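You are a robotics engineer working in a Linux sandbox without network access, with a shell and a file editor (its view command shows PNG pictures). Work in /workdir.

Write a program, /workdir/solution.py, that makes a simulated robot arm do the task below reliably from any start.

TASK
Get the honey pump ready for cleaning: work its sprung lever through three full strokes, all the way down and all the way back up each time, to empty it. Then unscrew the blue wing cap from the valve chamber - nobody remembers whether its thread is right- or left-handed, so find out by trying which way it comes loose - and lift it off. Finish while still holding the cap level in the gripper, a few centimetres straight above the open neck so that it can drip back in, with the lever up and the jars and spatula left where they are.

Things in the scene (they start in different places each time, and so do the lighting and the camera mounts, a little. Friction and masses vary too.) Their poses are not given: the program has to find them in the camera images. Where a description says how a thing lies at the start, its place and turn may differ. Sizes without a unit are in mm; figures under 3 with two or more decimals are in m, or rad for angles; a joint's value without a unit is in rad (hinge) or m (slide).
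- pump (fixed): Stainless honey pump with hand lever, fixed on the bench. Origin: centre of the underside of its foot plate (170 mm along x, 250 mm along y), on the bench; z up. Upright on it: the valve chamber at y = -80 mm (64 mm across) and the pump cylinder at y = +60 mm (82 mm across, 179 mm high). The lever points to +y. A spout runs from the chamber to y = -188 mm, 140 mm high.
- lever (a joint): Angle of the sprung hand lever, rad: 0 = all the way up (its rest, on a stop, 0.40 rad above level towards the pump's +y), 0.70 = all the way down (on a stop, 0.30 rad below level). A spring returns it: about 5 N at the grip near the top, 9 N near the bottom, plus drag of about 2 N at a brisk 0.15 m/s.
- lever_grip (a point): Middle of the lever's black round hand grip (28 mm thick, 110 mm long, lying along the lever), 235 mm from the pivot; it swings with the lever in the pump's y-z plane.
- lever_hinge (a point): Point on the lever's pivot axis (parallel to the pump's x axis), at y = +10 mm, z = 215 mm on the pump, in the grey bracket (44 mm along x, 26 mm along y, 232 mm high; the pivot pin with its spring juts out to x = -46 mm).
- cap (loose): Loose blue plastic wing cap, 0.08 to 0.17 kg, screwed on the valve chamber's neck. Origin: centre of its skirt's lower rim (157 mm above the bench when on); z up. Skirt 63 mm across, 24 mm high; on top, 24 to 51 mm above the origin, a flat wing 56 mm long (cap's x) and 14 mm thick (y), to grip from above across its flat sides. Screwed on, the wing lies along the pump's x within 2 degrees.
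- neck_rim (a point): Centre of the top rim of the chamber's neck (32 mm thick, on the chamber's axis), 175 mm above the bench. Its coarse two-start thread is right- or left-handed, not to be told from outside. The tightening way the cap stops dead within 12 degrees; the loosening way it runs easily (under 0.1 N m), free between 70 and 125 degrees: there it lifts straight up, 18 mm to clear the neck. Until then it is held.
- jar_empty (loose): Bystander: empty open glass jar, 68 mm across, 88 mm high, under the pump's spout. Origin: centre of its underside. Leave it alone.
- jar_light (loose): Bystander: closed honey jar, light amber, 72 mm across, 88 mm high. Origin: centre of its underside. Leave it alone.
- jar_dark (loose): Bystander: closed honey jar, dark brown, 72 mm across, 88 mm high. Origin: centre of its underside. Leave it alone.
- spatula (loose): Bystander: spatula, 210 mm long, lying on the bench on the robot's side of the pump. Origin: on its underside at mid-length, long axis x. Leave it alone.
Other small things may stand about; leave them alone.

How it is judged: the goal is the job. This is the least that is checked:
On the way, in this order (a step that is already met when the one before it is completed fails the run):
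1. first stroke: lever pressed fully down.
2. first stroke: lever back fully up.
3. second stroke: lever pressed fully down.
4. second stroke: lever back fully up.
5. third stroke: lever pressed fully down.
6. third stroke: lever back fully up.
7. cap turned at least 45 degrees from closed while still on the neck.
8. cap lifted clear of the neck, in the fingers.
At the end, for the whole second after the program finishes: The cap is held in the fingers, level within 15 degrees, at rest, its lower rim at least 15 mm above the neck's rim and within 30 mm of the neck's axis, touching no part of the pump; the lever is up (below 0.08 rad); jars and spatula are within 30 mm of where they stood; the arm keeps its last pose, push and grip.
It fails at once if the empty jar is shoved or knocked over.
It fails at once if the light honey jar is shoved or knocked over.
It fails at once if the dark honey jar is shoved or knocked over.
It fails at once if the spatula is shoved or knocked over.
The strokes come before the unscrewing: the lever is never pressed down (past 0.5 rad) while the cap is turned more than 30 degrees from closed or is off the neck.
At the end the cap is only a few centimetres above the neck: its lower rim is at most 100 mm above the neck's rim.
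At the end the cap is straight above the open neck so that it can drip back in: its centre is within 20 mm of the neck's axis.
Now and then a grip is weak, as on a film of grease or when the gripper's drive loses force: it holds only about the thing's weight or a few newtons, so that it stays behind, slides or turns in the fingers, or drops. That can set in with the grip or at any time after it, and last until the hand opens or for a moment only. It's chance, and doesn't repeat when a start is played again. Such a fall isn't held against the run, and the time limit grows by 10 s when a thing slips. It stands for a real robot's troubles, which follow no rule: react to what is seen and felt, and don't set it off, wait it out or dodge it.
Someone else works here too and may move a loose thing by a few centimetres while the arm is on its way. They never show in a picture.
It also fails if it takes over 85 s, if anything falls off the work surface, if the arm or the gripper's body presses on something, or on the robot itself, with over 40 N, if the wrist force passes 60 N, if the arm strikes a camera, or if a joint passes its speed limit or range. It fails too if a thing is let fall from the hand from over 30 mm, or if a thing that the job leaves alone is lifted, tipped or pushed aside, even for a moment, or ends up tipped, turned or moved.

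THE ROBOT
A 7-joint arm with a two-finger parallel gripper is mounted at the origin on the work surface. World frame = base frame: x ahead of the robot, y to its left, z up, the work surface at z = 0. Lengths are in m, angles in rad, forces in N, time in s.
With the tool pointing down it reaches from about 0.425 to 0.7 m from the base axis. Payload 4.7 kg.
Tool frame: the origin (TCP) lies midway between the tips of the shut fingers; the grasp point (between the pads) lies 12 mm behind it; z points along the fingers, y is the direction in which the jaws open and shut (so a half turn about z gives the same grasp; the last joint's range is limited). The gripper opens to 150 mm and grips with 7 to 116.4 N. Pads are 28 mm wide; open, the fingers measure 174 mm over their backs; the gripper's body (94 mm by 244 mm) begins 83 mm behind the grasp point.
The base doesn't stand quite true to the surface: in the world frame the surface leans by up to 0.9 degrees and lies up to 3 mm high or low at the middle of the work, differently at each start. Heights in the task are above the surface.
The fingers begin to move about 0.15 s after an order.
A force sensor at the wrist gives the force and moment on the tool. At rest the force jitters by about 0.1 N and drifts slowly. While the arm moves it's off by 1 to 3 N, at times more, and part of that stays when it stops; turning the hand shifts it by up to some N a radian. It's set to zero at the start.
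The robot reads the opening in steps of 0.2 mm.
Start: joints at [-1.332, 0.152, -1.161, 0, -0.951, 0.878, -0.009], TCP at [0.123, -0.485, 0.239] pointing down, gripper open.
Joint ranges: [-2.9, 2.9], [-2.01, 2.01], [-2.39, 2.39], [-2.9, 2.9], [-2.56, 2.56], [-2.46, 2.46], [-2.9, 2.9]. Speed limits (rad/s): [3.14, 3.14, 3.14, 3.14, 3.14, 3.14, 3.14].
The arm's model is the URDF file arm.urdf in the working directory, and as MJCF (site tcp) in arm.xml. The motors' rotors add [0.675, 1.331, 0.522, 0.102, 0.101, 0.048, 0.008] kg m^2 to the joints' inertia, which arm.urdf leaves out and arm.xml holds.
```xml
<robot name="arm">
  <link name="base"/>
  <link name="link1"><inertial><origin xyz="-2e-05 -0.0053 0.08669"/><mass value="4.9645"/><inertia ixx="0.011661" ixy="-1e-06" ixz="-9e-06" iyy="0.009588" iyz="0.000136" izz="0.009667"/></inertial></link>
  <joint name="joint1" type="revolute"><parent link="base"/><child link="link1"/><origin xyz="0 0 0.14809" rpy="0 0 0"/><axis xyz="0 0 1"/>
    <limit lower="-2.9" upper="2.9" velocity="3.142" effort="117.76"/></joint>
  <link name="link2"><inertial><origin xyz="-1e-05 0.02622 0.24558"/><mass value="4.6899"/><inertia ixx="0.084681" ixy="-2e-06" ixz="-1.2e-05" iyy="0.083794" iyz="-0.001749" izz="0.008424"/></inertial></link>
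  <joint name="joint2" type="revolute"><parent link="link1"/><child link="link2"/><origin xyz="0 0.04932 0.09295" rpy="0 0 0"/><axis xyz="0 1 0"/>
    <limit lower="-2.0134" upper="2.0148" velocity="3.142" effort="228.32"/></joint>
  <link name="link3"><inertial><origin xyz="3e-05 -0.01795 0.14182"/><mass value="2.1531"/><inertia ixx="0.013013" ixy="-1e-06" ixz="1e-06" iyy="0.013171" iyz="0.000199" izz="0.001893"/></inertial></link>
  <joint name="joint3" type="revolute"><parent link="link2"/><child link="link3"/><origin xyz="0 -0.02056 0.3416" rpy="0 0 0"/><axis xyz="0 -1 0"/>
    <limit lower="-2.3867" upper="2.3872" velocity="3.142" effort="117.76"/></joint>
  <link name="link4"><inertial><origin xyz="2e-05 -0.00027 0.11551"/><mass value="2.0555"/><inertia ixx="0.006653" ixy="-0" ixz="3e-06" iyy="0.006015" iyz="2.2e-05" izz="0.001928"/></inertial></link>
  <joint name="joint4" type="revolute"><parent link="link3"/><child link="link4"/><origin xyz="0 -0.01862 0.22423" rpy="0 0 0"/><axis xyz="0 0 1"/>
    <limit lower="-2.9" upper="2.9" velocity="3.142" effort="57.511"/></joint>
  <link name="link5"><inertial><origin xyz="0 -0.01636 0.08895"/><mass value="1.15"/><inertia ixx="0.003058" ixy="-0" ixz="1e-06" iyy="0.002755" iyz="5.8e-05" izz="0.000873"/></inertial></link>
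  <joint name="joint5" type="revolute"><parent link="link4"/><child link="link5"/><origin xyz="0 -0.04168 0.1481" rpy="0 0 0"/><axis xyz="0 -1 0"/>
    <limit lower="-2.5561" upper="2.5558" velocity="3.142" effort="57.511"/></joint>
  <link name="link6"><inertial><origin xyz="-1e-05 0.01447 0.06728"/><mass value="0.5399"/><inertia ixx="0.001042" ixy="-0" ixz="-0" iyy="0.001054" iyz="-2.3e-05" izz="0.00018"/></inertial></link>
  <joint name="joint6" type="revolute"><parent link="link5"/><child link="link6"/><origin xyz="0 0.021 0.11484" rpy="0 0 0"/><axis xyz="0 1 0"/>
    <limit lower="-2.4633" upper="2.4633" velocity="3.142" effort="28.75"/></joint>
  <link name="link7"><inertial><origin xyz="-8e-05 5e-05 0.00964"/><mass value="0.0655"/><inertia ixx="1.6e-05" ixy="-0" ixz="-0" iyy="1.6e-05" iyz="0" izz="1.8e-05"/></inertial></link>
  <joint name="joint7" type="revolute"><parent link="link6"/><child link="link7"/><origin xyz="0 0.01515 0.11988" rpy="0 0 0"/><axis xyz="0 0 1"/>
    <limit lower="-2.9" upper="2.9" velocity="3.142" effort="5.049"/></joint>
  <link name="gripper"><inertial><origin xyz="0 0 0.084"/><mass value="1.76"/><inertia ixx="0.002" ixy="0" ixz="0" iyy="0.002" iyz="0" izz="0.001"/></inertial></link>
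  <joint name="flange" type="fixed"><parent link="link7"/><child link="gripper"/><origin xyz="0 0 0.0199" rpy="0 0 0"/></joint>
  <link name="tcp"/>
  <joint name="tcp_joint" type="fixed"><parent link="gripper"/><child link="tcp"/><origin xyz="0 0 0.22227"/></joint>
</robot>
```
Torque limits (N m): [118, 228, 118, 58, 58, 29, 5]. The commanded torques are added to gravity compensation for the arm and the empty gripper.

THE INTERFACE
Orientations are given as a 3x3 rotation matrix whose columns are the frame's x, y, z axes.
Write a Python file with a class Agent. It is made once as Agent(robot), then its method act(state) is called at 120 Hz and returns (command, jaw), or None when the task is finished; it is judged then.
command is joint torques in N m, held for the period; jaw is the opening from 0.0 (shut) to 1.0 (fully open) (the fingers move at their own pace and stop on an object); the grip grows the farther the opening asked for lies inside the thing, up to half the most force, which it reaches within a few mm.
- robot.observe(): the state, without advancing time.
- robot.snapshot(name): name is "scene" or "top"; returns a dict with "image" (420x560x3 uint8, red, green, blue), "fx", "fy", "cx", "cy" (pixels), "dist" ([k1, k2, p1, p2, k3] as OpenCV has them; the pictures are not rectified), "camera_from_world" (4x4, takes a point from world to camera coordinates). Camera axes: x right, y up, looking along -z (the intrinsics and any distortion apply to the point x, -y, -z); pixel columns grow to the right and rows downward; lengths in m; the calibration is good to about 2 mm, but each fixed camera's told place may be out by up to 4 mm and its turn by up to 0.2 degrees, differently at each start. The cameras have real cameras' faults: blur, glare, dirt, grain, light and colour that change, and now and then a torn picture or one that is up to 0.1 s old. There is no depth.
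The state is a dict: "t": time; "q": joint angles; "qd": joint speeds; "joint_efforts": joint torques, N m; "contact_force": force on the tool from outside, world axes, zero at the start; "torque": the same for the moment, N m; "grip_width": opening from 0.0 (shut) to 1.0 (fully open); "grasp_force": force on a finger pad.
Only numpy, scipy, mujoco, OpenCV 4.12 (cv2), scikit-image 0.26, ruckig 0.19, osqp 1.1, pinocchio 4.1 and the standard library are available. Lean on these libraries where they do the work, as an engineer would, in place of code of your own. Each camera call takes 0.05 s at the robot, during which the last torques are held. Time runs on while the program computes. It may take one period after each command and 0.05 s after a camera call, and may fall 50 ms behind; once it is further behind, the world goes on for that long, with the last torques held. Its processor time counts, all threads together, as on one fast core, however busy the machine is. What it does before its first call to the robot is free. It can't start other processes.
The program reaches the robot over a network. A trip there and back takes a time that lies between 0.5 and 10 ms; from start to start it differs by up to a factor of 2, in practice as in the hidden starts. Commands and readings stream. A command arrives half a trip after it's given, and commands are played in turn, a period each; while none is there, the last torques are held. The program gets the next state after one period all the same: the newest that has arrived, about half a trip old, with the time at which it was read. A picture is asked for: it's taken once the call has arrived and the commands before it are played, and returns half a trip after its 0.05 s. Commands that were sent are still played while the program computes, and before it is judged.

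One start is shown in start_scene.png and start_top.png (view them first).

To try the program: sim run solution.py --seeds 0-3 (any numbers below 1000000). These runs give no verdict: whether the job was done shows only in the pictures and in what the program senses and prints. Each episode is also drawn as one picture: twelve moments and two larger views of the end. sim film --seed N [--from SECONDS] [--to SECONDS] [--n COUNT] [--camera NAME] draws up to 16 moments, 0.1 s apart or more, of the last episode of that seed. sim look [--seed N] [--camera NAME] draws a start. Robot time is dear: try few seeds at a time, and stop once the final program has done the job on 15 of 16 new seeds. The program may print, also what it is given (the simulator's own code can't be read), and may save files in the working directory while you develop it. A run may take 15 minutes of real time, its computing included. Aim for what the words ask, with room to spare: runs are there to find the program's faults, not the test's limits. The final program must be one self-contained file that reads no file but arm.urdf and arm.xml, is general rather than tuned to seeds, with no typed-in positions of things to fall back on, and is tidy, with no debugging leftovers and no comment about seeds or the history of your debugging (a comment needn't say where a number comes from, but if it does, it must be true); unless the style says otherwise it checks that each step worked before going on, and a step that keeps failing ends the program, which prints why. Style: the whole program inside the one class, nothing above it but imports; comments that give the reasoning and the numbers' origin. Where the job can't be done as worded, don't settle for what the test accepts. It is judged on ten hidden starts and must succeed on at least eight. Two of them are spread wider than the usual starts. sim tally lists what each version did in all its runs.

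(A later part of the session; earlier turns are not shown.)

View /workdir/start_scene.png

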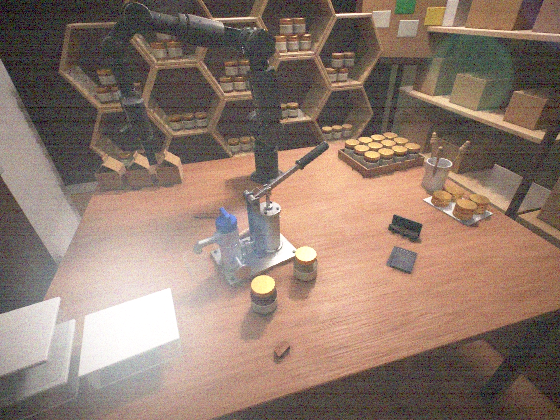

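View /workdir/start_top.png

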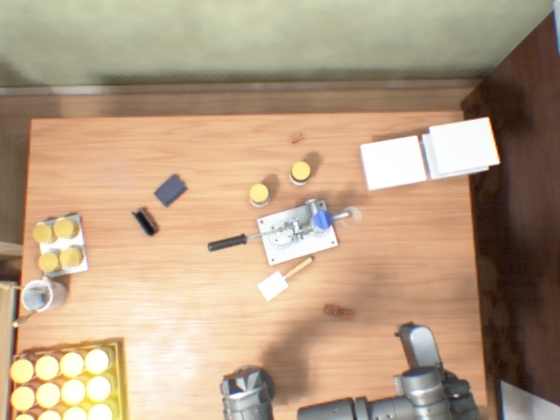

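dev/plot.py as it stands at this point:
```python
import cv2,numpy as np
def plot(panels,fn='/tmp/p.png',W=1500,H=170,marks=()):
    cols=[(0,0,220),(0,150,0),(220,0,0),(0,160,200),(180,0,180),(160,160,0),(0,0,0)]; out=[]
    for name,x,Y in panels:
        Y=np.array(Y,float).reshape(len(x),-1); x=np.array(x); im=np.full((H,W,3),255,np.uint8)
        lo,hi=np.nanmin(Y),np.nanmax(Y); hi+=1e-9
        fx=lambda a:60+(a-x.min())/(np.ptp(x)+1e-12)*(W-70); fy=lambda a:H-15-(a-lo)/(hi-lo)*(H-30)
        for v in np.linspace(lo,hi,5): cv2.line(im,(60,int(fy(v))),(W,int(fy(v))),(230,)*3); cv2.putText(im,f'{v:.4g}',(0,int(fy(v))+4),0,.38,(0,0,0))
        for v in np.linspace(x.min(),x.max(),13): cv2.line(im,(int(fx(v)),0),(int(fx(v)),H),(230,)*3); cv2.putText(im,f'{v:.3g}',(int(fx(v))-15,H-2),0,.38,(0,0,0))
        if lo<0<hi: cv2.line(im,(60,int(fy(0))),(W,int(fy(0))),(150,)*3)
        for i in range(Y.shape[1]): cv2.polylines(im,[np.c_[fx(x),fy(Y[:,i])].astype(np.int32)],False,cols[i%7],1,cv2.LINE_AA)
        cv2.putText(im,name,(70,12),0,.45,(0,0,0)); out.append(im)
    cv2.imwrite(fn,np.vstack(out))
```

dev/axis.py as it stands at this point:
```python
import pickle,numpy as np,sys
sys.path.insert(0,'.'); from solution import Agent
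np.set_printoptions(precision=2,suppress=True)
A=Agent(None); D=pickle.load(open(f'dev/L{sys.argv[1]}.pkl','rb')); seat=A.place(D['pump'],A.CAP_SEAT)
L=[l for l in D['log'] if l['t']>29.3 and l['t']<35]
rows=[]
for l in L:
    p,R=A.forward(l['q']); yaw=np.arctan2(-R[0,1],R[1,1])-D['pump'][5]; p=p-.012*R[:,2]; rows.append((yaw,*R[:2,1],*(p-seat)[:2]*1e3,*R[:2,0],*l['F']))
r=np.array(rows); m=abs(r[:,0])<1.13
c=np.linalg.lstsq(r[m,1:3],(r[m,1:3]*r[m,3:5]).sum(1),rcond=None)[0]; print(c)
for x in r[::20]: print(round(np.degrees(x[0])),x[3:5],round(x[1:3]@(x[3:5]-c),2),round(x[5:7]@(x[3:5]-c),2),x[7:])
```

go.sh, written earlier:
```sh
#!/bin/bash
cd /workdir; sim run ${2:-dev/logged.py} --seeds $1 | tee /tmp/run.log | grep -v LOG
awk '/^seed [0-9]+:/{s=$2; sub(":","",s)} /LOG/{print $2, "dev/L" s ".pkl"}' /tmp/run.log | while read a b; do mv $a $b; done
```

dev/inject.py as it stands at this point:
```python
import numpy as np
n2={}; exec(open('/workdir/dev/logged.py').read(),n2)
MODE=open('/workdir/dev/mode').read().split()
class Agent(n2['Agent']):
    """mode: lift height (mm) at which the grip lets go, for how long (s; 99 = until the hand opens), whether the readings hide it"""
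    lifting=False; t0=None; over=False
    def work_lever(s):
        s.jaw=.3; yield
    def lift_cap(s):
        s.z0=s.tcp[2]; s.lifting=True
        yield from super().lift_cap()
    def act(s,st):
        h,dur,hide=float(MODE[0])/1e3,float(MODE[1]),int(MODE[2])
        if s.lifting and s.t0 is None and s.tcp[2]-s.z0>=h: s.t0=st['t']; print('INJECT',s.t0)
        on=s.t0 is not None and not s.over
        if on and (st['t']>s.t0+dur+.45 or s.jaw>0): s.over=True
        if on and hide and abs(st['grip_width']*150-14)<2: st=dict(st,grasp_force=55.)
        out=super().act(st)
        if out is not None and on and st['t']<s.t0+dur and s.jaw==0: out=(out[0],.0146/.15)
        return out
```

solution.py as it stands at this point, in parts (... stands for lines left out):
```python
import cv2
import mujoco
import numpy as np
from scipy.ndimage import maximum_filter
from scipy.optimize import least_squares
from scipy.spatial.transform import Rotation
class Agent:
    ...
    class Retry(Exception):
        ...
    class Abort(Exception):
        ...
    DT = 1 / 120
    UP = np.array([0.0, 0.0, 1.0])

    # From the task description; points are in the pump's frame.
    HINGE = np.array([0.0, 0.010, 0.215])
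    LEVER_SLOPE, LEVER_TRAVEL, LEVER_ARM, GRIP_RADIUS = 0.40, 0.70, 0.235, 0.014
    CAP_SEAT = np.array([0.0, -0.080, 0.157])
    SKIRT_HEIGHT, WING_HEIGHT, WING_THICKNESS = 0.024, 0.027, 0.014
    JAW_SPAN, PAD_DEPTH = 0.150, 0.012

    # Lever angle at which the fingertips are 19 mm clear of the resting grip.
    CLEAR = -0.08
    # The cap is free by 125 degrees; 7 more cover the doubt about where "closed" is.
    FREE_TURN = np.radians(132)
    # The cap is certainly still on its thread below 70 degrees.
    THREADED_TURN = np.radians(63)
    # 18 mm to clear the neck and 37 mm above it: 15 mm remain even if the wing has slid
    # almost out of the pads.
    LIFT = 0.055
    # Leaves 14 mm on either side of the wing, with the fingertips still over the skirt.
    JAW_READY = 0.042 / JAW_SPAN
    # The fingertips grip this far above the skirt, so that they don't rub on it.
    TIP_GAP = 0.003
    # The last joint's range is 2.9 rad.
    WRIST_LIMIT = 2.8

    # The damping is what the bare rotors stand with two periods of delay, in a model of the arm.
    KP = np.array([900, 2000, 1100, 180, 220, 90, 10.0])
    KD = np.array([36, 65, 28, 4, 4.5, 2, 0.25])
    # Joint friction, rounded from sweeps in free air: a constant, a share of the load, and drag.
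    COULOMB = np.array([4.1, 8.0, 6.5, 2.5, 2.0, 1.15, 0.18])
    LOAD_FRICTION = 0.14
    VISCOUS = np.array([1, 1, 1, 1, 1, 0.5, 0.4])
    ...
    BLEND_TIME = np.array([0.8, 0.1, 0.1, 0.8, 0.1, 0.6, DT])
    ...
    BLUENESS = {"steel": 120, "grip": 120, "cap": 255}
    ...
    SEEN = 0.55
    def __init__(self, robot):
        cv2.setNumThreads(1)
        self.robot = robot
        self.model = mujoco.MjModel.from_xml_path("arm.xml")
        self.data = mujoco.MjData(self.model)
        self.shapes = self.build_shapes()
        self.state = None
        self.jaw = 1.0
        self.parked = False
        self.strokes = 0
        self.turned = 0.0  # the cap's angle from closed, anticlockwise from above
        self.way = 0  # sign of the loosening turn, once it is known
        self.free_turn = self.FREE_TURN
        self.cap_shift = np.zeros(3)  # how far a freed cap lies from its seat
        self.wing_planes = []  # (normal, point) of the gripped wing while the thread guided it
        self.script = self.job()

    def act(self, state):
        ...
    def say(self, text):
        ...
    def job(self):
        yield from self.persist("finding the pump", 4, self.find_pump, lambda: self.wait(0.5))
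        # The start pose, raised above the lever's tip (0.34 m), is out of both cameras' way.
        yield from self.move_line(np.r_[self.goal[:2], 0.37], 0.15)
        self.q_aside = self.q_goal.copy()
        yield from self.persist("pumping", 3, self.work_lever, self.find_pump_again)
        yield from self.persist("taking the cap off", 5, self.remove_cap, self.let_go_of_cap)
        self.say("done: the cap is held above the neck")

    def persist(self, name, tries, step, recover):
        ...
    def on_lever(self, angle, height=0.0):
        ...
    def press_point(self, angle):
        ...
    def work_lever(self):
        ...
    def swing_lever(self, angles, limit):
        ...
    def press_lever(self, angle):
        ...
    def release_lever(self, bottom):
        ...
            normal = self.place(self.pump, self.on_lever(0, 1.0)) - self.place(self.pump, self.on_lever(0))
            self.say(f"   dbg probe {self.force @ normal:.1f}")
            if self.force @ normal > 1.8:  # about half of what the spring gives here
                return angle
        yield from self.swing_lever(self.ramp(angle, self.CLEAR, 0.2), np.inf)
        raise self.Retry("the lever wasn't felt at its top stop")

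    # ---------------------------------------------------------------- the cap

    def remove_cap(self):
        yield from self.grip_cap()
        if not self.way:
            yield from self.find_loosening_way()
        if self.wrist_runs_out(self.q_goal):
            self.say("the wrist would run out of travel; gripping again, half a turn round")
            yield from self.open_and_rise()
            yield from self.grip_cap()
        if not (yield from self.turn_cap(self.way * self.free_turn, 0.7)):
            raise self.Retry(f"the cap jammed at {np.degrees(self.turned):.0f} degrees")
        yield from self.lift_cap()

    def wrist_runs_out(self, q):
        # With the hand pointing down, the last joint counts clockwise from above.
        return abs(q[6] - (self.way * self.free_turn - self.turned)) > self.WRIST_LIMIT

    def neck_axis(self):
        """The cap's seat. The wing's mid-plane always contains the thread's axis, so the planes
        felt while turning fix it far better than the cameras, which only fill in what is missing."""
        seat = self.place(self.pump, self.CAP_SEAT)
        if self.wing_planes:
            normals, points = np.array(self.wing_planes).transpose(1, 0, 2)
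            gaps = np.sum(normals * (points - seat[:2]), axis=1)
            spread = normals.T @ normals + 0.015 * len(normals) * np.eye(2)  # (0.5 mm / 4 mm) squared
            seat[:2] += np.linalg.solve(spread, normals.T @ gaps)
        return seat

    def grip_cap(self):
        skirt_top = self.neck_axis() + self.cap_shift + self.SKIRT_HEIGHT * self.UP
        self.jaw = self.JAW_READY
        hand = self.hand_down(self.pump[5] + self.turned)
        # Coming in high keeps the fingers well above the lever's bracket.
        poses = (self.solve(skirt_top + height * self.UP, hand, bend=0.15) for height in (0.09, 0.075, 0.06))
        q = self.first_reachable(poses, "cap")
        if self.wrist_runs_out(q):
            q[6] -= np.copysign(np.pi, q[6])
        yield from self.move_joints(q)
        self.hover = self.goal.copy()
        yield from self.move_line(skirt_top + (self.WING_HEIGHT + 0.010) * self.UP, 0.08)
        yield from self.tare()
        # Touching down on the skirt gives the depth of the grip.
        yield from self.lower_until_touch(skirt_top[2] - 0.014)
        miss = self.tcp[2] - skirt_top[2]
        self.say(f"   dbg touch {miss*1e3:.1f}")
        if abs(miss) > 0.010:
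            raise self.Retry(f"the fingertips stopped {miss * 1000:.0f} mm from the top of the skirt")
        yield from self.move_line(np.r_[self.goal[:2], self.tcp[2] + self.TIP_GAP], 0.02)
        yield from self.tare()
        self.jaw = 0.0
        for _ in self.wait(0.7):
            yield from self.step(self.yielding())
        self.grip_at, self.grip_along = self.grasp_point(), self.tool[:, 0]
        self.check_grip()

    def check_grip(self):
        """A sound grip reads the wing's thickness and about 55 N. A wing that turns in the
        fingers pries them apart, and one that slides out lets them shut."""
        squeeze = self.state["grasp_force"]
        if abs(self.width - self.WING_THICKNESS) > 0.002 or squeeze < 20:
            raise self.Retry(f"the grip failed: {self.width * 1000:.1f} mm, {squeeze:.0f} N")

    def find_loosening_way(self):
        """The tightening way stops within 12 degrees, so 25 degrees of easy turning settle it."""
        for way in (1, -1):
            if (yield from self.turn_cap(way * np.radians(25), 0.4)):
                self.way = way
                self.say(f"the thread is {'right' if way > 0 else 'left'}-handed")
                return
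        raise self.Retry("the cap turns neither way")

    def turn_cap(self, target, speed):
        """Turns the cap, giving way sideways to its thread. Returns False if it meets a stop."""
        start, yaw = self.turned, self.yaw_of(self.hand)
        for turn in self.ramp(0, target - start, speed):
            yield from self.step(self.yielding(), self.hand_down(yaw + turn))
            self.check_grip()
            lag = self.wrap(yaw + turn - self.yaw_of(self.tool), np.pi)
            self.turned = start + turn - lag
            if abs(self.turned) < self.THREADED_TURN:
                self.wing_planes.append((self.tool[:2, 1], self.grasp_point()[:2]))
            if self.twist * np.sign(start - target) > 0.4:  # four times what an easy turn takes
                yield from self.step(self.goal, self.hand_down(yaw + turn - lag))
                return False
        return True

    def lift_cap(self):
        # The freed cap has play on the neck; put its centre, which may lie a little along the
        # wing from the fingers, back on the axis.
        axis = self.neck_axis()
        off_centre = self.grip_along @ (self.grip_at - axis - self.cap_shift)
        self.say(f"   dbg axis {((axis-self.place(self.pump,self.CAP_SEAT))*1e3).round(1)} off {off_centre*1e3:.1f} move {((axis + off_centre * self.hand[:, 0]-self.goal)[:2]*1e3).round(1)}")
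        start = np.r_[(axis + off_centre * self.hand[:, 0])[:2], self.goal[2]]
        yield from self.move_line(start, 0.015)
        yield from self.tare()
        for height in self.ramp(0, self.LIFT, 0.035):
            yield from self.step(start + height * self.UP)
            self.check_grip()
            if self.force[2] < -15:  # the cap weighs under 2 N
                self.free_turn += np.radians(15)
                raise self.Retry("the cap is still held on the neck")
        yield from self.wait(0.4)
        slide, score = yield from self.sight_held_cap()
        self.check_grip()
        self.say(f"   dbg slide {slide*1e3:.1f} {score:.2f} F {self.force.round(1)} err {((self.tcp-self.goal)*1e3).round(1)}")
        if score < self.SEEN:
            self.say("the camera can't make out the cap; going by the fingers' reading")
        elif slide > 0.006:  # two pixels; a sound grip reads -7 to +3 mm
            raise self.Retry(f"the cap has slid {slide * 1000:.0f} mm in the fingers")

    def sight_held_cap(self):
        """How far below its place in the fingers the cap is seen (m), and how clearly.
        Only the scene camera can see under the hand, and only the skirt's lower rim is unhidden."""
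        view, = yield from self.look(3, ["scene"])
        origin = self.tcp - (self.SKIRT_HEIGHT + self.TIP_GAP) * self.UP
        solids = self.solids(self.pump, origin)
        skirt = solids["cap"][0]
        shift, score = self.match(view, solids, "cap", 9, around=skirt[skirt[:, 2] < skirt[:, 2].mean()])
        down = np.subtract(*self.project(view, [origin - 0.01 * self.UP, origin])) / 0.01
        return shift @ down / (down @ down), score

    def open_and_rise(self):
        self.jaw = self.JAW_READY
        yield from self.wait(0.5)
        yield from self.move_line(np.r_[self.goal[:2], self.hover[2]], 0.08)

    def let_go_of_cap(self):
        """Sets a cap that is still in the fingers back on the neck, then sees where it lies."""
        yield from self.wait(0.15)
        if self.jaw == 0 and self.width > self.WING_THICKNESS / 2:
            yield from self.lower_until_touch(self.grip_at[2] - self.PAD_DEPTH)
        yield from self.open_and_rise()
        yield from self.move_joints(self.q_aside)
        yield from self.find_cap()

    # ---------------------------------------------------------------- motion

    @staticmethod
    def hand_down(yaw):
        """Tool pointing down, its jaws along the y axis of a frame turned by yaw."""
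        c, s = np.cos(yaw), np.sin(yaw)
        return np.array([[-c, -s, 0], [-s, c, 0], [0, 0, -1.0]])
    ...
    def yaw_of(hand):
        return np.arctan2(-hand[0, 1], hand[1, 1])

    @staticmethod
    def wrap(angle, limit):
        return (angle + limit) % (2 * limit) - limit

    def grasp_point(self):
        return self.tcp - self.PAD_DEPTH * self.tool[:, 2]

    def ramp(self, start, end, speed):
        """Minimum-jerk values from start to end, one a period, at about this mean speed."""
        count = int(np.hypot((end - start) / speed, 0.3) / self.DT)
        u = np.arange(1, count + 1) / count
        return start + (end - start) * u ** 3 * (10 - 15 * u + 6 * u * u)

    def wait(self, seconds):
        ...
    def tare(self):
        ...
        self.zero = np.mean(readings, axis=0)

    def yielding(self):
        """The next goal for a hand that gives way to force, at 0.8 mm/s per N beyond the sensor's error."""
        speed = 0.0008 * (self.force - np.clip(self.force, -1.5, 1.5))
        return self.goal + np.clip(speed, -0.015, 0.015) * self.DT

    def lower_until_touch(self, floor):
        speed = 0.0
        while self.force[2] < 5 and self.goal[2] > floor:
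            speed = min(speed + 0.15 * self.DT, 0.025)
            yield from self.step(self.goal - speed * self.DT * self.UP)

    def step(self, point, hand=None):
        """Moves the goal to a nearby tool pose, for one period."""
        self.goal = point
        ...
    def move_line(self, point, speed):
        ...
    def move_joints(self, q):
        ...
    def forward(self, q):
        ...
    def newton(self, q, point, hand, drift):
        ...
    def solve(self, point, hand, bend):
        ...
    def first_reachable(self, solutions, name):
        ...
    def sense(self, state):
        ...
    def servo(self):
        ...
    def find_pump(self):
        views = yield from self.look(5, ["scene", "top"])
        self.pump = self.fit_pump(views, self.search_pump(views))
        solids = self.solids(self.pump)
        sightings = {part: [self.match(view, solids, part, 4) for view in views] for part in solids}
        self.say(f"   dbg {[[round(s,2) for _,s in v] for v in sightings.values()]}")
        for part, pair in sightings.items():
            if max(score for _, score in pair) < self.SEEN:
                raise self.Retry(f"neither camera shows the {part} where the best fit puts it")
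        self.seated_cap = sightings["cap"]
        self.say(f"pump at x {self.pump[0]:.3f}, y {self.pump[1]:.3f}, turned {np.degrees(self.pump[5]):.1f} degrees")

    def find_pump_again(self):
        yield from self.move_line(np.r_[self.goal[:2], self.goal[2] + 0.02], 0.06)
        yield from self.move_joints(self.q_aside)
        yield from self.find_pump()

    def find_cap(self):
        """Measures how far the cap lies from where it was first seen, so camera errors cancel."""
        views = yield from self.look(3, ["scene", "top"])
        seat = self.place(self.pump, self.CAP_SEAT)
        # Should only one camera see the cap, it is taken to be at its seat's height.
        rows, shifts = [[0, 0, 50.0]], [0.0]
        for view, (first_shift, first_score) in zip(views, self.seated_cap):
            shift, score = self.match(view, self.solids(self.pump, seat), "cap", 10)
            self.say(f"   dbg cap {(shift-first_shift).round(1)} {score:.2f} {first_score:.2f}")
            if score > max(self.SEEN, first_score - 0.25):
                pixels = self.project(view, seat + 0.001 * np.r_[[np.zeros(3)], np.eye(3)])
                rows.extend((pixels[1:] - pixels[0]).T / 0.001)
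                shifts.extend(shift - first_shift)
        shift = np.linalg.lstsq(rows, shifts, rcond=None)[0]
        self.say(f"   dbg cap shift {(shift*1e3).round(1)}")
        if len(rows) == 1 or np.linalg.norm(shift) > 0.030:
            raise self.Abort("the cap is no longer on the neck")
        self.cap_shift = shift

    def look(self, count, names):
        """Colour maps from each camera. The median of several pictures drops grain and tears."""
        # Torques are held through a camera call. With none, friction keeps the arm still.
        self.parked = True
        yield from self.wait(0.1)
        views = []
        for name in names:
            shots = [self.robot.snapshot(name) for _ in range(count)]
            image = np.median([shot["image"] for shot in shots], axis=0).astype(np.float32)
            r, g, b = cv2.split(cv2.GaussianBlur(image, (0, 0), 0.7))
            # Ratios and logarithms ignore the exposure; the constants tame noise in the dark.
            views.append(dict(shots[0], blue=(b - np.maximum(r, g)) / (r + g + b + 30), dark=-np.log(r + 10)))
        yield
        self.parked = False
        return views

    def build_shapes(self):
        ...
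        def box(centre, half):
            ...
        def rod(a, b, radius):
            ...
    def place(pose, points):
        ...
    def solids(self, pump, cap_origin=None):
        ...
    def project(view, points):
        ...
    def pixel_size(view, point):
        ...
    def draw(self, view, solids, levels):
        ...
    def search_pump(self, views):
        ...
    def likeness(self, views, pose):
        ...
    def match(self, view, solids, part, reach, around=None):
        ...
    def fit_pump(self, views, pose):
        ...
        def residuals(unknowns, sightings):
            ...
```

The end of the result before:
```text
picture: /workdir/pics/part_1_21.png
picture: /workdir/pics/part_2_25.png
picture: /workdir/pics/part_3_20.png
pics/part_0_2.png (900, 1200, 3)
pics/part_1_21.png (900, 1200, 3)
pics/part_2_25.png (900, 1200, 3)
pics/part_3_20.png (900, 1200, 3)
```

```bash
cd /workdir; python -c "
import cv2,numpy as np
out=[]
for f in ['pics/part_1_21.png','pics/part_2_25.png','pics/part_3_20.png']:
    im=cv2.imread(f); t=[im[r*225+70:r*225+160,c*300+95:c*300+165] for r in range(4) for c in range(4)]
    out+=[np.hstack(t[:8]),np.hstack(t[8:])]
cv2.imwrite('/tmp/f.png',cv2.resize(np.vstack(out),None,fx=2.7,fy=2.7,interpolation=cv2.INTER_CUBIC))"
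```

View /tmp/f.png

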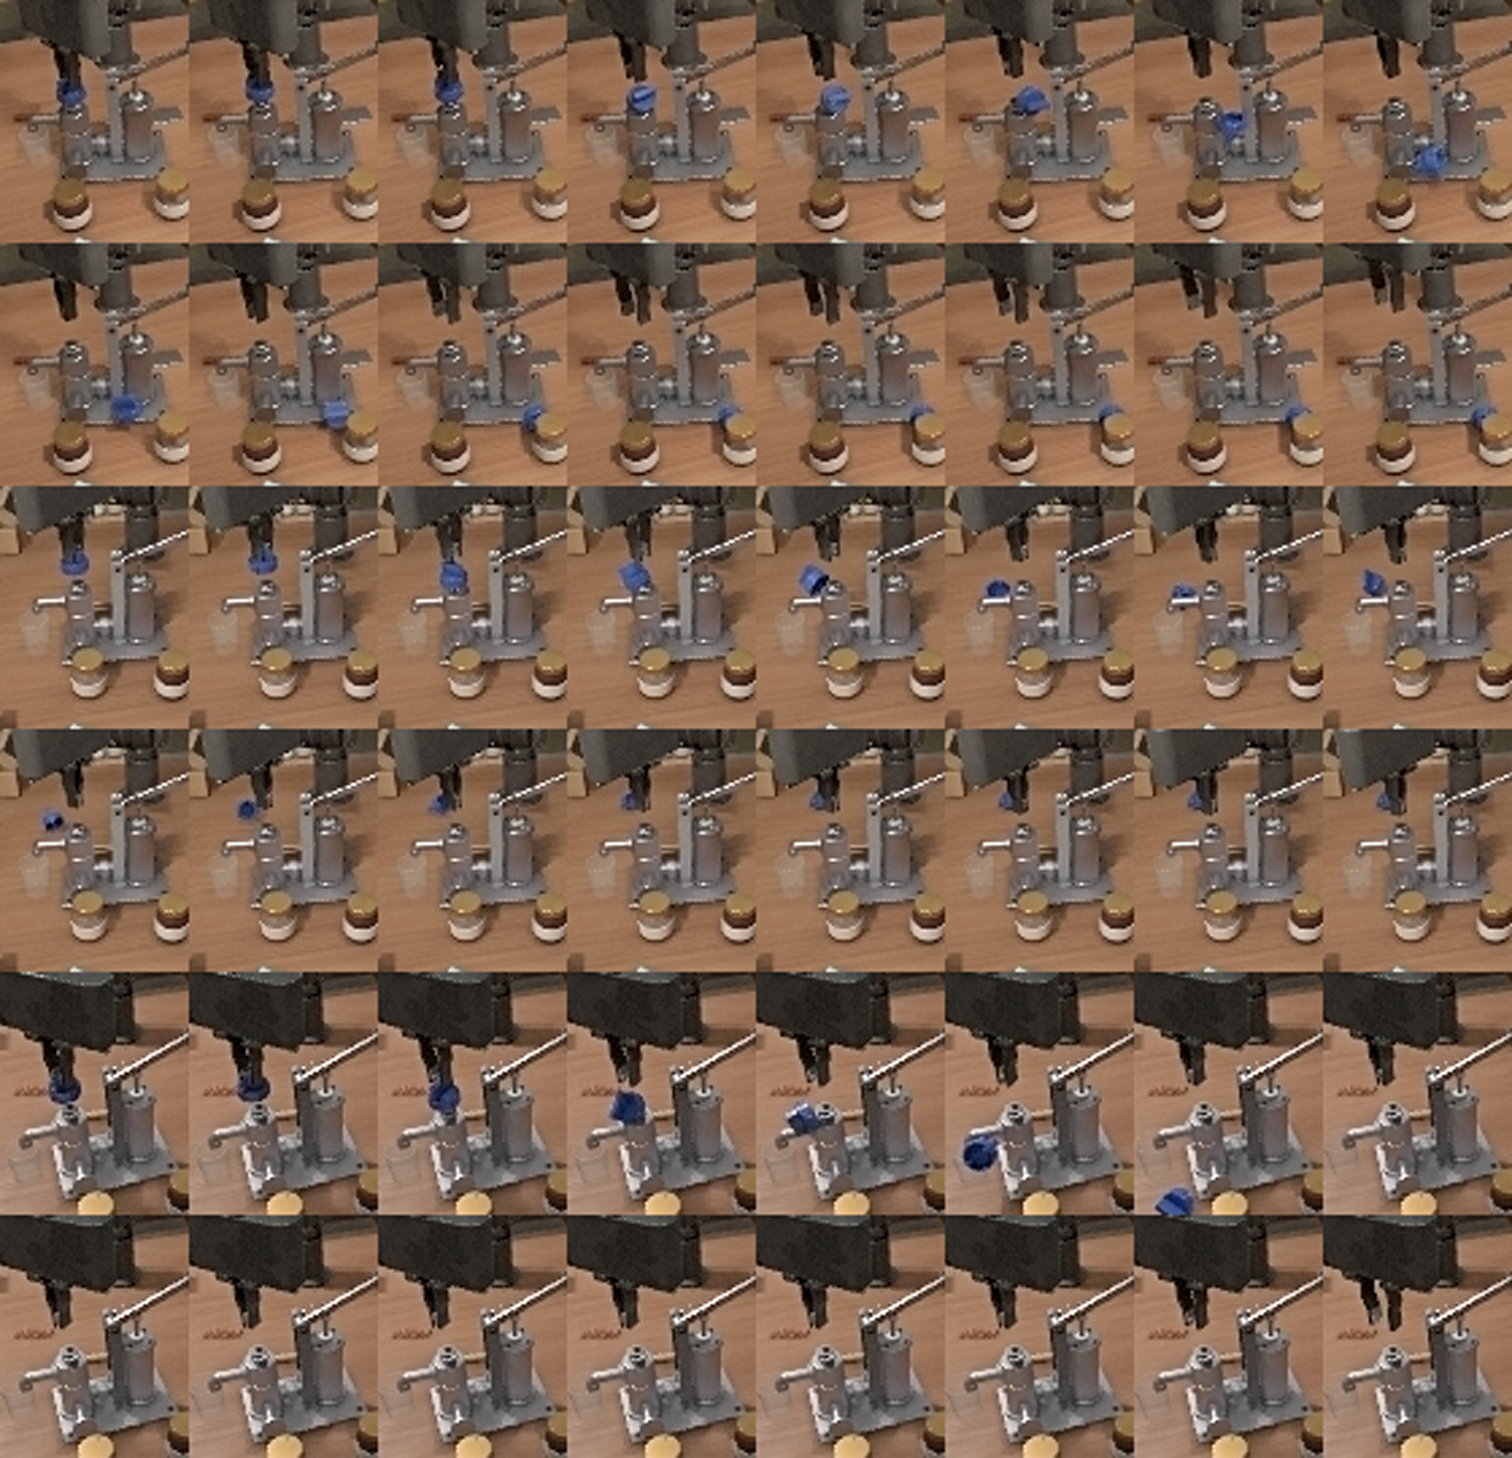

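```bash
cd /workdir; cat > dev/bore.py <<'E'
import numpy as np
n2={}; exec(open('/workdir/dev/logged.py').read(),n2)
class Agent(n2['Agent']):
    def work_lever(s):
        s.jaw=.3; yield
    def lift_cap(s):
        axis=s.neck_axis(); off=s.grip_along@(s.grip_at-axis); c=np.r_[(axis+off*s.hand[:,0])[:2],s.goal[2]]; z0=s.tcp[2]
        for h in (.003,.012):
            yield from s.move_line(c+h*s.UP,.02); yield from s.tare()
            for d in np.array([[1,0,0],[-1,0,0],[0,1,0],[0,-1,0.]]):
                while -s.force@d<4 and (s.goal-c)@d<.02: yield from s.step(s.goal+d*.008*s.DT)
                print(h,d,((s.tcp-c)*1e3).round(1),s.force.round(1))
                yield from s.move_line(c+h*s.UP,.02); yield from s.wait(.2)
        for dx in (0,.003,.006,-.004):
            yield from s.move_line(c+.024*s.UP,.03); yield from s.move_line(c+.024*s.UP+[dx,0,0],.03); yield from s.tare()
            yield from s.lower_until_touch(z0-.004); print('down',dx,((s.tcp-c)*1e3).round(1),s.force.round(1),(s.wrench-s.zero)[3:].round(2))
            yield from s.move_line(np.r_[s.goal[:2],c[2]+.024],.03)
E
dev/go.sh 21 dev/bore.py; python - <<'E'
import pickle,numpy as np
for k in (20,25):
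    D=pickle.load(open(f'/workdir/dev/L{k}.pkl','rb'))
    for l in [l for l in D['log'] if 12.6<l['t']<15][::18]: print(k,round(l['t'],2),((l['tcp']-l['goal'])*1e3).round(1),round(l['tcp'][2],4),l['F'].round(1),round(l['grip_width']*150,1),round(l['grasp_force']))
E
```

```text
seed 21: ran (38.67 s, 0.7 s of it while the program computed)
  peaks (forces smoothed over 0.04 s; joint_speed as a share of its limit): {'wrist_N': 8.94, 'joint_speed': 0.42}
  printed:
      0.6 s     dbg [[0.76, 0.93], [0.81, 0.89], [0.96, 0.97]]
      0.6 s  pump at x 0.496, y -0.136, turned -14.2 degrees
      6.6 s     dbg touch 3.3
      9.2 s  the thread is right-handed
    0.003 [1. 0. 0.] [-1.9 -1.4  4.2] [-4.   1.1  1. ]
    0.003 [-1.  0.  0.] [-3.  -1.2  3.6] [ 4.1  0.3 -0.8]
    0.003 [0. 1. 0.] [-2.7 -0.7  2.1] [ 0.3 -4.1 -1.3]
    0.003 [ 0. -1.  0.] [-2.1 -1.8  2.8] [-1.4  4.   1.2]
    0.012 [1. 0. 0.] [ 5.7  0.7 11.7] [-4.   1.4  5.1]
    0.012 [-1.  0.  0.] [-6.9 -0.1 12.3] [ 4.  -0.8 -0.4]
    0.012 [0. 1. 0.] [ 2.2  5.8 12.6] [ 6.  -4.1 -1. ]
    0.012 [ 0. -1.  0.] [-1.3 -2.6 11.1] [ 1.   4.2 -0. ]
    down 0 [-0.9  0.6 11.5] [-0.1  0.2  5.7] [-0.05  0.11  0.  ]
    down 0.003 [ 3.8  1.5 12.1] [-0.2  0.3  5.7] [-0.02  0.12 -0.  ]
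    down 0.006 [ 5.   1.2 12. ] [-0.8  0.3  5.2] [ 0.08  0.28 -0.02]
    down -0.004 [-3.3  1.5  8.8] [-0.5  0.1  5.1] [-0.11  0.02  0.  ]
     37.2 s  done: the cap is held above the neck
seed 21 drawn, picture: /workdir/pics/film_36_21.png
1 run
20 12.61 [-1.7  1.8  0.1] 0.1867 [-0.  0. -0.] 13.9 58
20 12.76 [-1.7  1.8 -0.9] 0.1866 [-0.1 -0.  -0. ] 13.9 58
20 12.91 [-1.7  1.8 -3.3] 0.1876 [ 0.4 -0.4 -4.6] 13.9 58
20 13.06 [-1.3  1.4 -0.3] 0.1966 [-0.4 -0.4 -2.1] 13.9 58
20 13.21 [1.  0.3 1.2] 0.2065 [ 0.1 -0.8 -1. ] 13.9 58
20 13.36 [ 4.9 -1.9  0.1] 0.2149 [ 1.5 -1.4 -1.2] 13.9 58
20 13.51 [ 2.  -1.4  0.6] 0.2248 [ 0.8 -1.3 -0.5] 13.9 58
20 13.66 [ 1.5 -2.1  0.4] 0.2327 [ 1.2 -1.1 -0.6] 13.9 58
20 13.81 [ 0.3 -1.5  0.3] 0.2382 [ 1.2 -1.2 -0.8] 13.9 55
20 13.96 [ 0.1 -1.4  0.9] 0.2417 [ 1.  -1.1 -0.4] 14.3 55
20 14.11 [ 0.  -1.4  1.3] 0.2428 [ 1.1 -1.   0.4] 14.5 55
20 14.26 [ 0.1 -1.4  1.4] 0.2429 [ 1.1 -1.   0.8] 13.0 55
20 14.41 [ 0.1 -1.4  1.5] 0.243 [ 1.3 -0.9  0.8] 0.7 0
20 14.56 [ 0.1 -1.4  1.4] 0.2429 [ 1.2 -1.   0.6] 0.4 0
20 14.86 [ 0.  -1.4  1.3] 0.2428 [ 1.  -1.1  0.5] 0.4 0
25 12.61 [ 2.3  1.1 -0.9] 0.1859 [-0.   0.8 -0.8] 13.9 58
25 12.76 [1.6 1.2 1.6] 0.1884 [ 0.2  0.7 -2. ] 13.9 58
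25 12.91 [1.3 1.3 2. ] 0.1888 [0.2 0.7 0.4] 13.9 58
25 13.06 [1.3 1.3 2. ] 0.1888 [ 0.2  0.7 -0.1] 13.9 58
25 13.21 [1.3 1.3 2. ] 0.1888 [ 0.3  0.7 -0. ] 13.9 58
25 13.36 [1.3 1.3 1.9] 0.1888 [-0. -0. -0.] 13.9 58
25 13.51 [1.3 1.3 0.6] 0.1889 [ 0.1 -0.1 -1.7] 13.9 58
25 13.66 [1.3 1.3 0.4] 0.1926 [-0.2 -0.3 -2.4] 13.9 58
25 13.81 [1.1 1.1 0.9] 0.1997 [-0.2 -0.6 -0.9] 13.9 58
25 13.96 [-0.4  1.3  0.6] 0.2082 [-0.6 -0.3 -1.2] 13.9 58
25 14.11 [-0.   0.4  1.4] 0.2186 [-0.5 -0.5 -0.9] 13.9 58
25 14.26 [-0.7  0.1  1.1] 0.2275 [-0.2 -0.2 -0.2] 13.9 58
25 14.41 [-0.9  0.3  0.6] 0.2346 [-0.3 -0.1 -0.6] 13.9 58
25 14.56 [ 0.1 -0.2  1.9] 0.2393 [-0.2 -0.4  1.2] 14.3 0
25 14.71 [-0.2 -0.1  2.2] 0.2393 [-0.5 -0.4  0.9] 14.5 0
25 14.86 [-1.5  0.7  2.8] 0.2369 [-0.  -0.4  0.7] 8.6 0
```

```bash
cd /workdir; cat > dev/axis.py <<'E'
import pickle,numpy as np,sys
sys.path.insert(0,'.'); sys.path.insert(0,'dev'); from solution import Agent; from plot import plot
A=Agent(None); pan=[]
for k in sys.argv[1:]:
    D=pickle.load(open(f'dev/L{k}.pkl','rb')); seat=A.place(D['pump'],A.CAP_SEAT)
    L=[l for l in D['log'] if l['grasp_force']>40]; L=[l for l in L if l['t']<L[0]['t']+(9 if k!='21' else 24)]
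    rows=[]
    for l in L:
        p,R=A.forward(l['q']); yaw=A.wrap(A.yaw_of(R)-D['pump'][5],np.pi); p=p-.012*R[:,2]; rows.append((yaw,*R[:2,1],*(p-seat)[:2]*1e3,*R[:2,0],l['F']@R[:,1],l['F']@R[:,0],l['F'][2],p[2]*1e3,l['t']))
    r=np.array(rows); m=abs(r[:,0])<1.1
    c=np.linalg.lstsq(r[m,1:3],(r[m,1:3]*r[m,3:5]).sum(1),rcond=None)[0]; print(c)
    pan+=[(k+' n,t,z,yaw*2',r[:,-1],np.c_[((r[:,3:5]-c)*r[:,1:3]).sum(1),((r[:,3:5]-c)*r[:,5:7]).sum(1),np.minimum(r[:,10]-r[0,10],13),r[:,0]*2]),('Fn Ft Fz',r[:,-1],r[:,7:10])]
plot(pan,H=150)
E
python dev/axis.py 21 27 11 6 1
```

View /tmp/p.png

```text
[-0.25937071 -0.91043101]
[-0.34795458  1.26399067]
[4.0090794 2.0730325]
[1.57639402 1.15732634]
[ 2.57314942 -1.40090926]
```

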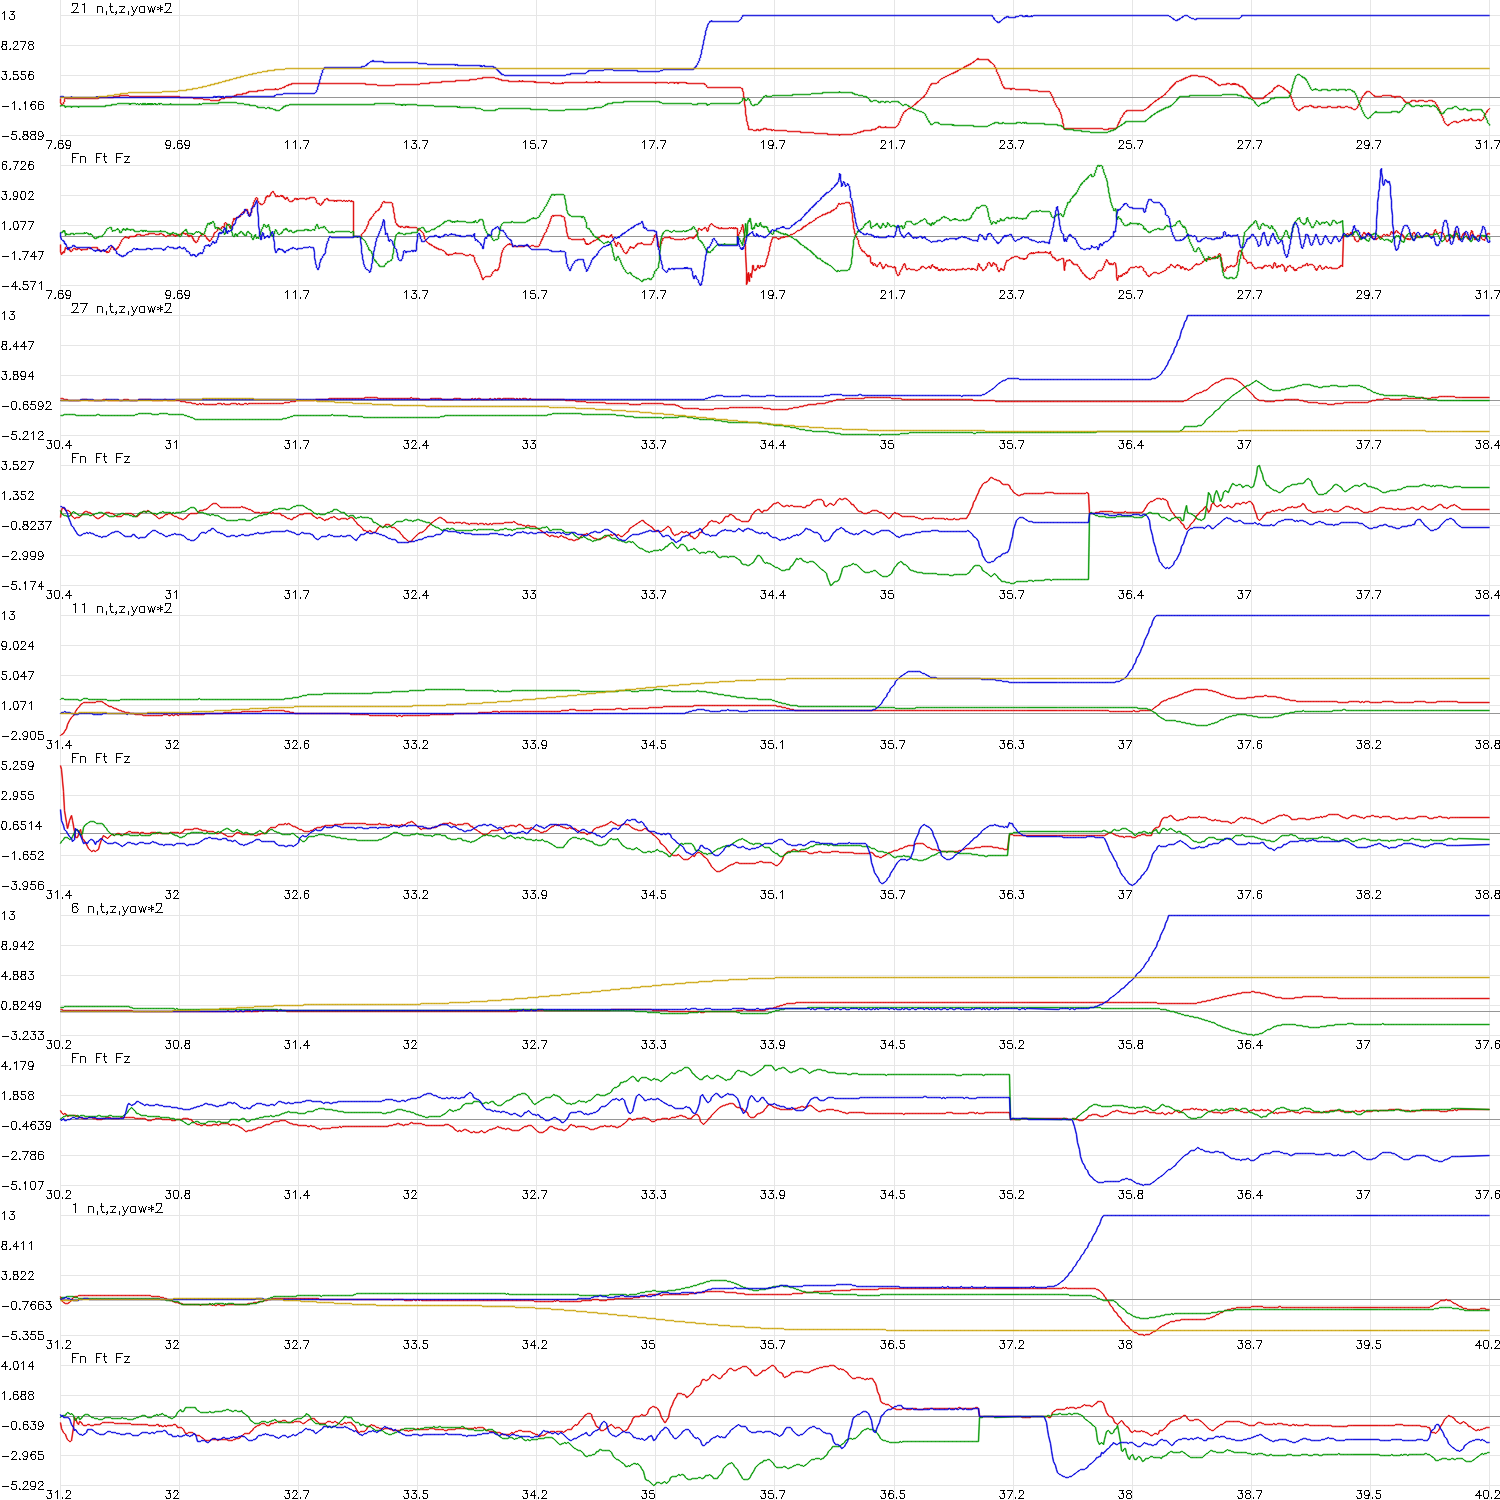

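```bash
cd /workdir; python - <<'E'
s=open('solution.py').read()
a=s.index("    # ---------------------------------------------------------------- the cap"); b=s.index("    # ---------------------------------------------------------------- motion")
s=s[:a]+'''    # ---------------------------------------------------------------- the cap

    def remove_cap(self):
        """Starts with the open fingers on either side of the wing, or just above it."""
        yield from self.grip_cap()
        if not self.way:
            yield from self.find_loosening_way()
        if self.wrist_runs_out(self.q_goal):
            self.say("the wrist would run out of travel; gripping again, half a turn round")
            yield from self.open_and_rise()
            yield from self.approach_cap()
            yield from self.grip_cap()
        if not (yield from self.turn_cap(self.way * self.free_turn, 0.7)):
            raise self.Retry(f"the cap jammed at {np.degrees(self.turned):.0f} degrees")
        yield from self.lift_cap()

    def wrist_runs_out(self, q):
        # With the hand pointing down, the last joint counts clockwise from above.
        return abs(q[6] - (self.way * self.free_turn - self.turned)) > self.WRIST_LIMIT

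    def approach_cap(self):
        self.jaw = self.JAW_READY
        hand = self.hand_down(self.pump[5] + self.turned)
        # Coming in high keeps the fingers well above the lever's bracket.
        poses = (self.solve(self.skirt_top + height * self.UP, hand, bend=0.15) for height in (0.09, 0.075, 0.06))
        q = self.first_reachable(poses, "cap")
        if self.wrist_runs_out(q):
            q[6] -= np.copysign(np.pi, q[6])
        yield from self.move_joints(q)
        self.hover_height = self.goal[2]
        yield from self.move_line(self.skirt_top + (self.WING_HEIGHT + 0.010) * self.UP, 0.08)
        yield from self.tare()

    def grip_cap(self):
        """Touching down on the skirt puts the whole wing between the pads."""
        yield from self.lower_until_touch()
        miss = self.tcp[2] - self.skirt_top[2]
        self.say(f"   dbg touch {miss*1e3:.1f}")
        # A cap that was set down again may be perched on the neck, 12 mm high; the wing's top is 27.
        if not -0.010 < miss < 0.018:
            raise self.Retry(f"the fingertips stopped {miss * 1000:.0f} mm from the top of the skirt")
        if not self.way:
            self.skirt_top[2] = self.tcp[2]
        yield from self.move_line(np.r_[self.goal[:2], self.tcp[2] + 0.001], 0.02)  # takes the push off
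        self.jaw = 0.0
        for _ in self.wait(0.8):
            yield from self.step(self.yielding())
        self.check_grip()

    def check_grip(self):
        """A sound grip reads the wing's thickness and about 55 N. A wing that turns in the
        fingers pries them apart, and one that slides out lets them shut."""
        squeeze = self.state["grasp_force"]
        if abs(self.width - self.WING_THICKNESS) > 0.002 or squeeze < 20:
            raise self.Retry(f"the grip failed: {self.width * 1000:.1f} mm, {squeeze:.0f} N")

    def find_loosening_way(self):
        """The tightening way stops within 12 degrees, so 25 degrees of easy turning settle it."""
        for way in (1, -1):
            if (yield from self.turn_cap(way * np.radians(25), 0.4)):
                self.way = way
                self.say(f"the thread is {'right' if way > 0 else 'left'}-handed")
                return
        raise self.Retry("the cap turns neither way")

    def turn_cap(self, target, speed):
        """Turns the cap, giving way sideways to the neck. Returns False if it meets a stop."""
        start, yaw = self.turned, self.yaw_of(self.hand)
        for turn in self.ramp(0, target - start, speed):
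            yield from self.step(self.yielding(), self.hand_down(yaw + turn))
            self.check_grip()
            lag = self.wrap(yaw + turn - self.yaw_of(self.tool), np.pi)
            self.turned = start + turn - lag
            # The cap has only about 0.5 mm of play on the neck: it guides the hand better than the cameras.
            self.skirt_top[:2] = self.tcp[:2]
            if self.twist * np.sign(start - target) > 0.4:  # four times what an easy turn takes
                yield from self.step(self.goal, self.hand_down(yaw + turn - lag))
                return False
        return True

    def lift_cap(self):
        start, end = self.goal, self.skirt_top + self.LIFT * self.UP
        for u in self.ramp(0, 1, 0.035 / self.LIFT):
            # Giving way has left the goal a little beside the hand; that is undone first.
            yield from self.step(start + (end - start) * [min(1, 10 * u), min(1, 10 * u), u])
            self.check_grip()
            if self.force[2] < -15:  # the cap weighs under 2 N
                self.free_turn += np.radians(15)
                raise self.Retry("the cap is still held on the neck")
        yield from self.wait(0.3)
        slide, score = yield from self.sight_held_cap()
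        self.check_grip()
        self.say(f"   dbg slide {slide*1e3:.1f} {score:.2f} F {self.force.round(1)} err {((self.tcp-self.goal)*1e3).round(1)}")
        if score < self.SEEN:
            self.say("the camera can't make out the cap; going by the fingers' reading")
        elif slide > 0.006:  # two pixels; a sound grip reads -7 to +3 mm
            raise self.Retry(f"the cap has slid {slide * 1000:.0f} mm in the fingers")

    def release_cap(self):
        """After a failed check, readies the hand for a fresh grip."""
        if self.jaw == 0 and abs(self.width - self.WING_THICKNESS) < 0.008:
            # The cap is still in the fingers. Set down, it seldom finds its tight seat, and left
            # alone on the rim it could topple: the fingertips hold it level while the hand opens.
            yield from self.wait(0.1)
            yield from self.lower_until_touch()
            self.jaw = (self.width + 0.005) / self.JAW_SPAN
            yield from self.wait(0.35)
            yield from self.lower_until_touch()
            self.jaw = self.JAW_READY
            yield from self.wait(0.5)
            return
        yield from self.open_and_rise()
        view, = yield from self.look(3, ["scene"])
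        self.say(f"   dbg contrast {self.cap_contrast(view):.3f} {self.first_cap_contrast:.3f}")
        if self.cap_contrast(view) < 0.4 * self.first_cap_contrast:
            raise self.Abort("the cap has fallen off the neck")
        if not self.way:  # it hasn't turned yet, so the pump's pose may be at fault
            yield from self.find_pump_again()
        yield from self.approach_cap()

    def open_and_rise(self):
        self.jaw = self.JAW_READY
        yield from self.wait(0.5)
        yield from self.move_line(np.r_[self.goal[:2], self.hover_height], 0.08)

'''+s[b:]
a=s.index("    def find_cap(self)"); b=s.index("    def look(self")
s=s[:a]+'''    def cap_contrast(self, view):
        """How much bluer the seated cap's place is than the steel of the pump."""
        labels = self.draw(view, self.solids(self.pump), self.BLUENESS)
        cap, steel = (np.median(view["blue"][labels == self.BLUENESS[part]]) for part in ("cap", "steel"))
        return cap - steel

    def sight_held_cap(self):
        """How far below its place in the fingers the cap is seen (m), and how clearly.
        Only the scene camera can see under the hand, and only the skirt's lower rim is unhidden."""
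        view, = yield from self.look(3, ["scene"])
        origin = self.tcp - self.SKIRT_HEIGHT * self.UP
        solids = self.solids(self.pump, origin)
        skirt = solids["cap"][0]
        shift, score = self.match(view, solids, "cap", 9, around=skirt[skirt[:, 2] < skirt[:, 2].mean()])
        down = np.subtract(*self.project(view, [origin - 0.01 * self.UP, origin])) / 0.01
        return shift @ down / (down @ down), score

'''+s[b:]
a=s.index('        sightings = {part: [self.match'); b=s.index('        self.say(f"pump at')
s=s[:a]+'''        for part in solids:
            if max(self.match(view, solids, part, 4)[1] for view in views) < self.SEEN:
                raise self.Retry(f"neither camera shows the {part} where the best fit puts it")
        self.first_cap_contrast = self.cap_contrast(views[0])
        self.skirt_top = self.place(self.pump, self.CAP_SEAT + self.SKIRT_HEIGHT * self.UP)
'''+s[b:]
s=s.replace('''    def lower_until_touch(self, floor):
        speed = 0.0
        while self.force[2] < 5 and self.goal[2] > floor:
''','''    def lower_until_touch(self):
        """Down at 25 mm/s until something pushes back, or well past where the skirt should be."""
        speed = 0.0
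        while self.force[2] < 5 and self.goal[2] > self.skirt_top[2] - 0.014:
''')
s=s.replace('''    def grasp_point(self):
        return self.tcp - self.PAD_DEPTH * self.tool[:, 2]

''','')
s=s.replace("    JAW_SPAN, PAD_DEPTH = 0.150, 0.012\n","    JAW_SPAN = 0.150\n")
a=s.index("    # The cap is certainly still"); b=s.index("    # Leaves 14 mm")
s=s[:a]+'''    # 18 mm to clear the neck and 30 mm above it. No higher, as a cap that slips should fall little.
    LIFT = 0.048
'''+s[b:]
a=s.index("    # The fingertips grip this far"); b=s.index("    # The last joint's range")
s=s[:a]+s[b:]
a=s.index("        self.cap_shift = np.zeros"); b=s.index("        self.script = self.job()")
s=s[:a]+s[b:]
s=s.replace('''        yield from self.persist("taking the cap off", 5, self.remove_cap, self.let_go_of_cap)''','''        yield from self.approach_cap()
        yield from self.persist("taking the cap off", 5, self.remove_cap, self.release_cap)''')
open('solution.py','w').write(s)
s=open('dev/inject.py').read()
s=s.replace("out=(out[0],.0146/.15)","out=(out[0],float(MODE[3])/150)")
open('dev/inject.py','w').write(s)
E
cat > dev/inj.sh <<'E'
cd /workdir; echo "== $2"; echo $2 > dev/mode; dev/go.sh $1 dev/inject.py | grep -v -E "dbg \[|pump at|printed|^[0-9]+ run"
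E
bash dev/inj.sh 20 "38 99 0 13.3"; bash dev/inj.sh 21 "25 99 0 13.3"; bash dev/inj.sh 25 "45 0.3 1 14.6"; bash dev/inj.sh 23 "45 0.3 1 14.6"
```

```text
== 38 99 0 13.3
seed 20: ran (14.91 s, 0.61 s of it while the program computed)
  peaks (forces smoothed over 0.04 s; joint_speed as a share of its limit): {'wrist_N': 5.93, 'joint_speed': 0.42}
      6.7 s     dbg touch 1.9
      9.0 s  the thread is right-handed
    INJECT 12.55
     13.6 s     dbg slide -0.7 0.86 F [ 4.8 -2.4 -1.4] err [ 0.3 -2.3  1.7]
     13.6 s  done: the cap is held above the neck
seed 20 drawn, picture: /workdir/pics/film_37_20.png
== 25 99 0 13.3
seed 21: ran (14.77 s, 0.57 s of it while the program computed)
  peaks (forces smoothed over 0.04 s; joint_speed as a share of its limit): {'wrist_N': 6.96, 'joint_speed': 0.42}
      6.6 s     dbg touch 3.3
      8.8 s  the thread is right-handed
    INJECT 12.2333
     13.5 s     dbg slide -5.7 0.94 F [-0.7 -1.5 -1.3] err [0.3 0.7 1.2]
     13.5 s  done: the cap is held above the neck
seed 21 drawn, picture: /workdir/pics/film_38_21.png
== 45 0.3 1 14.6
seed 25: ran (29.66 s, 0.93 s of it while the program computed)
  peaks (forces smoothed over 0.04 s; joint_speed as a share of its limit): {'wrist_N': 29.21, 'joint_speed': 0.42}
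      6.3 s     dbg touch 3.2
      7.4 s  taking the cap off: the grip failed: 13.9 mm, 18 N
      8.6 s     dbg touch -1.0
      9.8 s  taking the cap off: the grip failed: 38.3 mm, 58 N
     11.7 s     dbg contrast 0.200 0.202
     19.2 s     dbg touch 3.2
     22.3 s  the thread is left-handed
    INJECT 26.05
     26.9 s  taking the cap off: the grip failed: 0.4 mm, 0 N
     28.3 s     dbg contrast -0.122 0.202
     28.3 s  giving up: the cap has fallen off the neck
seed 25 drawn, picture: /workdir/pics/film_39_25.png
== 45 0.3 1 14.6
seed 23: ran (26.87 s, 0.65 s of it while the program computed)
  peaks (forces smoothed over 0.04 s; joint_speed as a share of its limit): {'wrist_N': 8.94, 'joint_speed': 0.54}
      6.9 s     dbg touch 2.5
      9.9 s  the thread is left-handed
    INJECT 13.8417
     14.6 s  taking the cap off: the grip failed: 0.4 mm, 0 N
     15.9 s     dbg contrast 0.264 0.251
     22.1 s     dbg touch -0.0
     25.5 s     dbg slide -0.6 0.91 F [ 0.2  0.1 -1.3] err [ 0.3 -0.2  1.5]
     25.5 s  done: the cap is held above the neck
seed 23 drawn, picture: /workdir/pics/film_40_23.png
```

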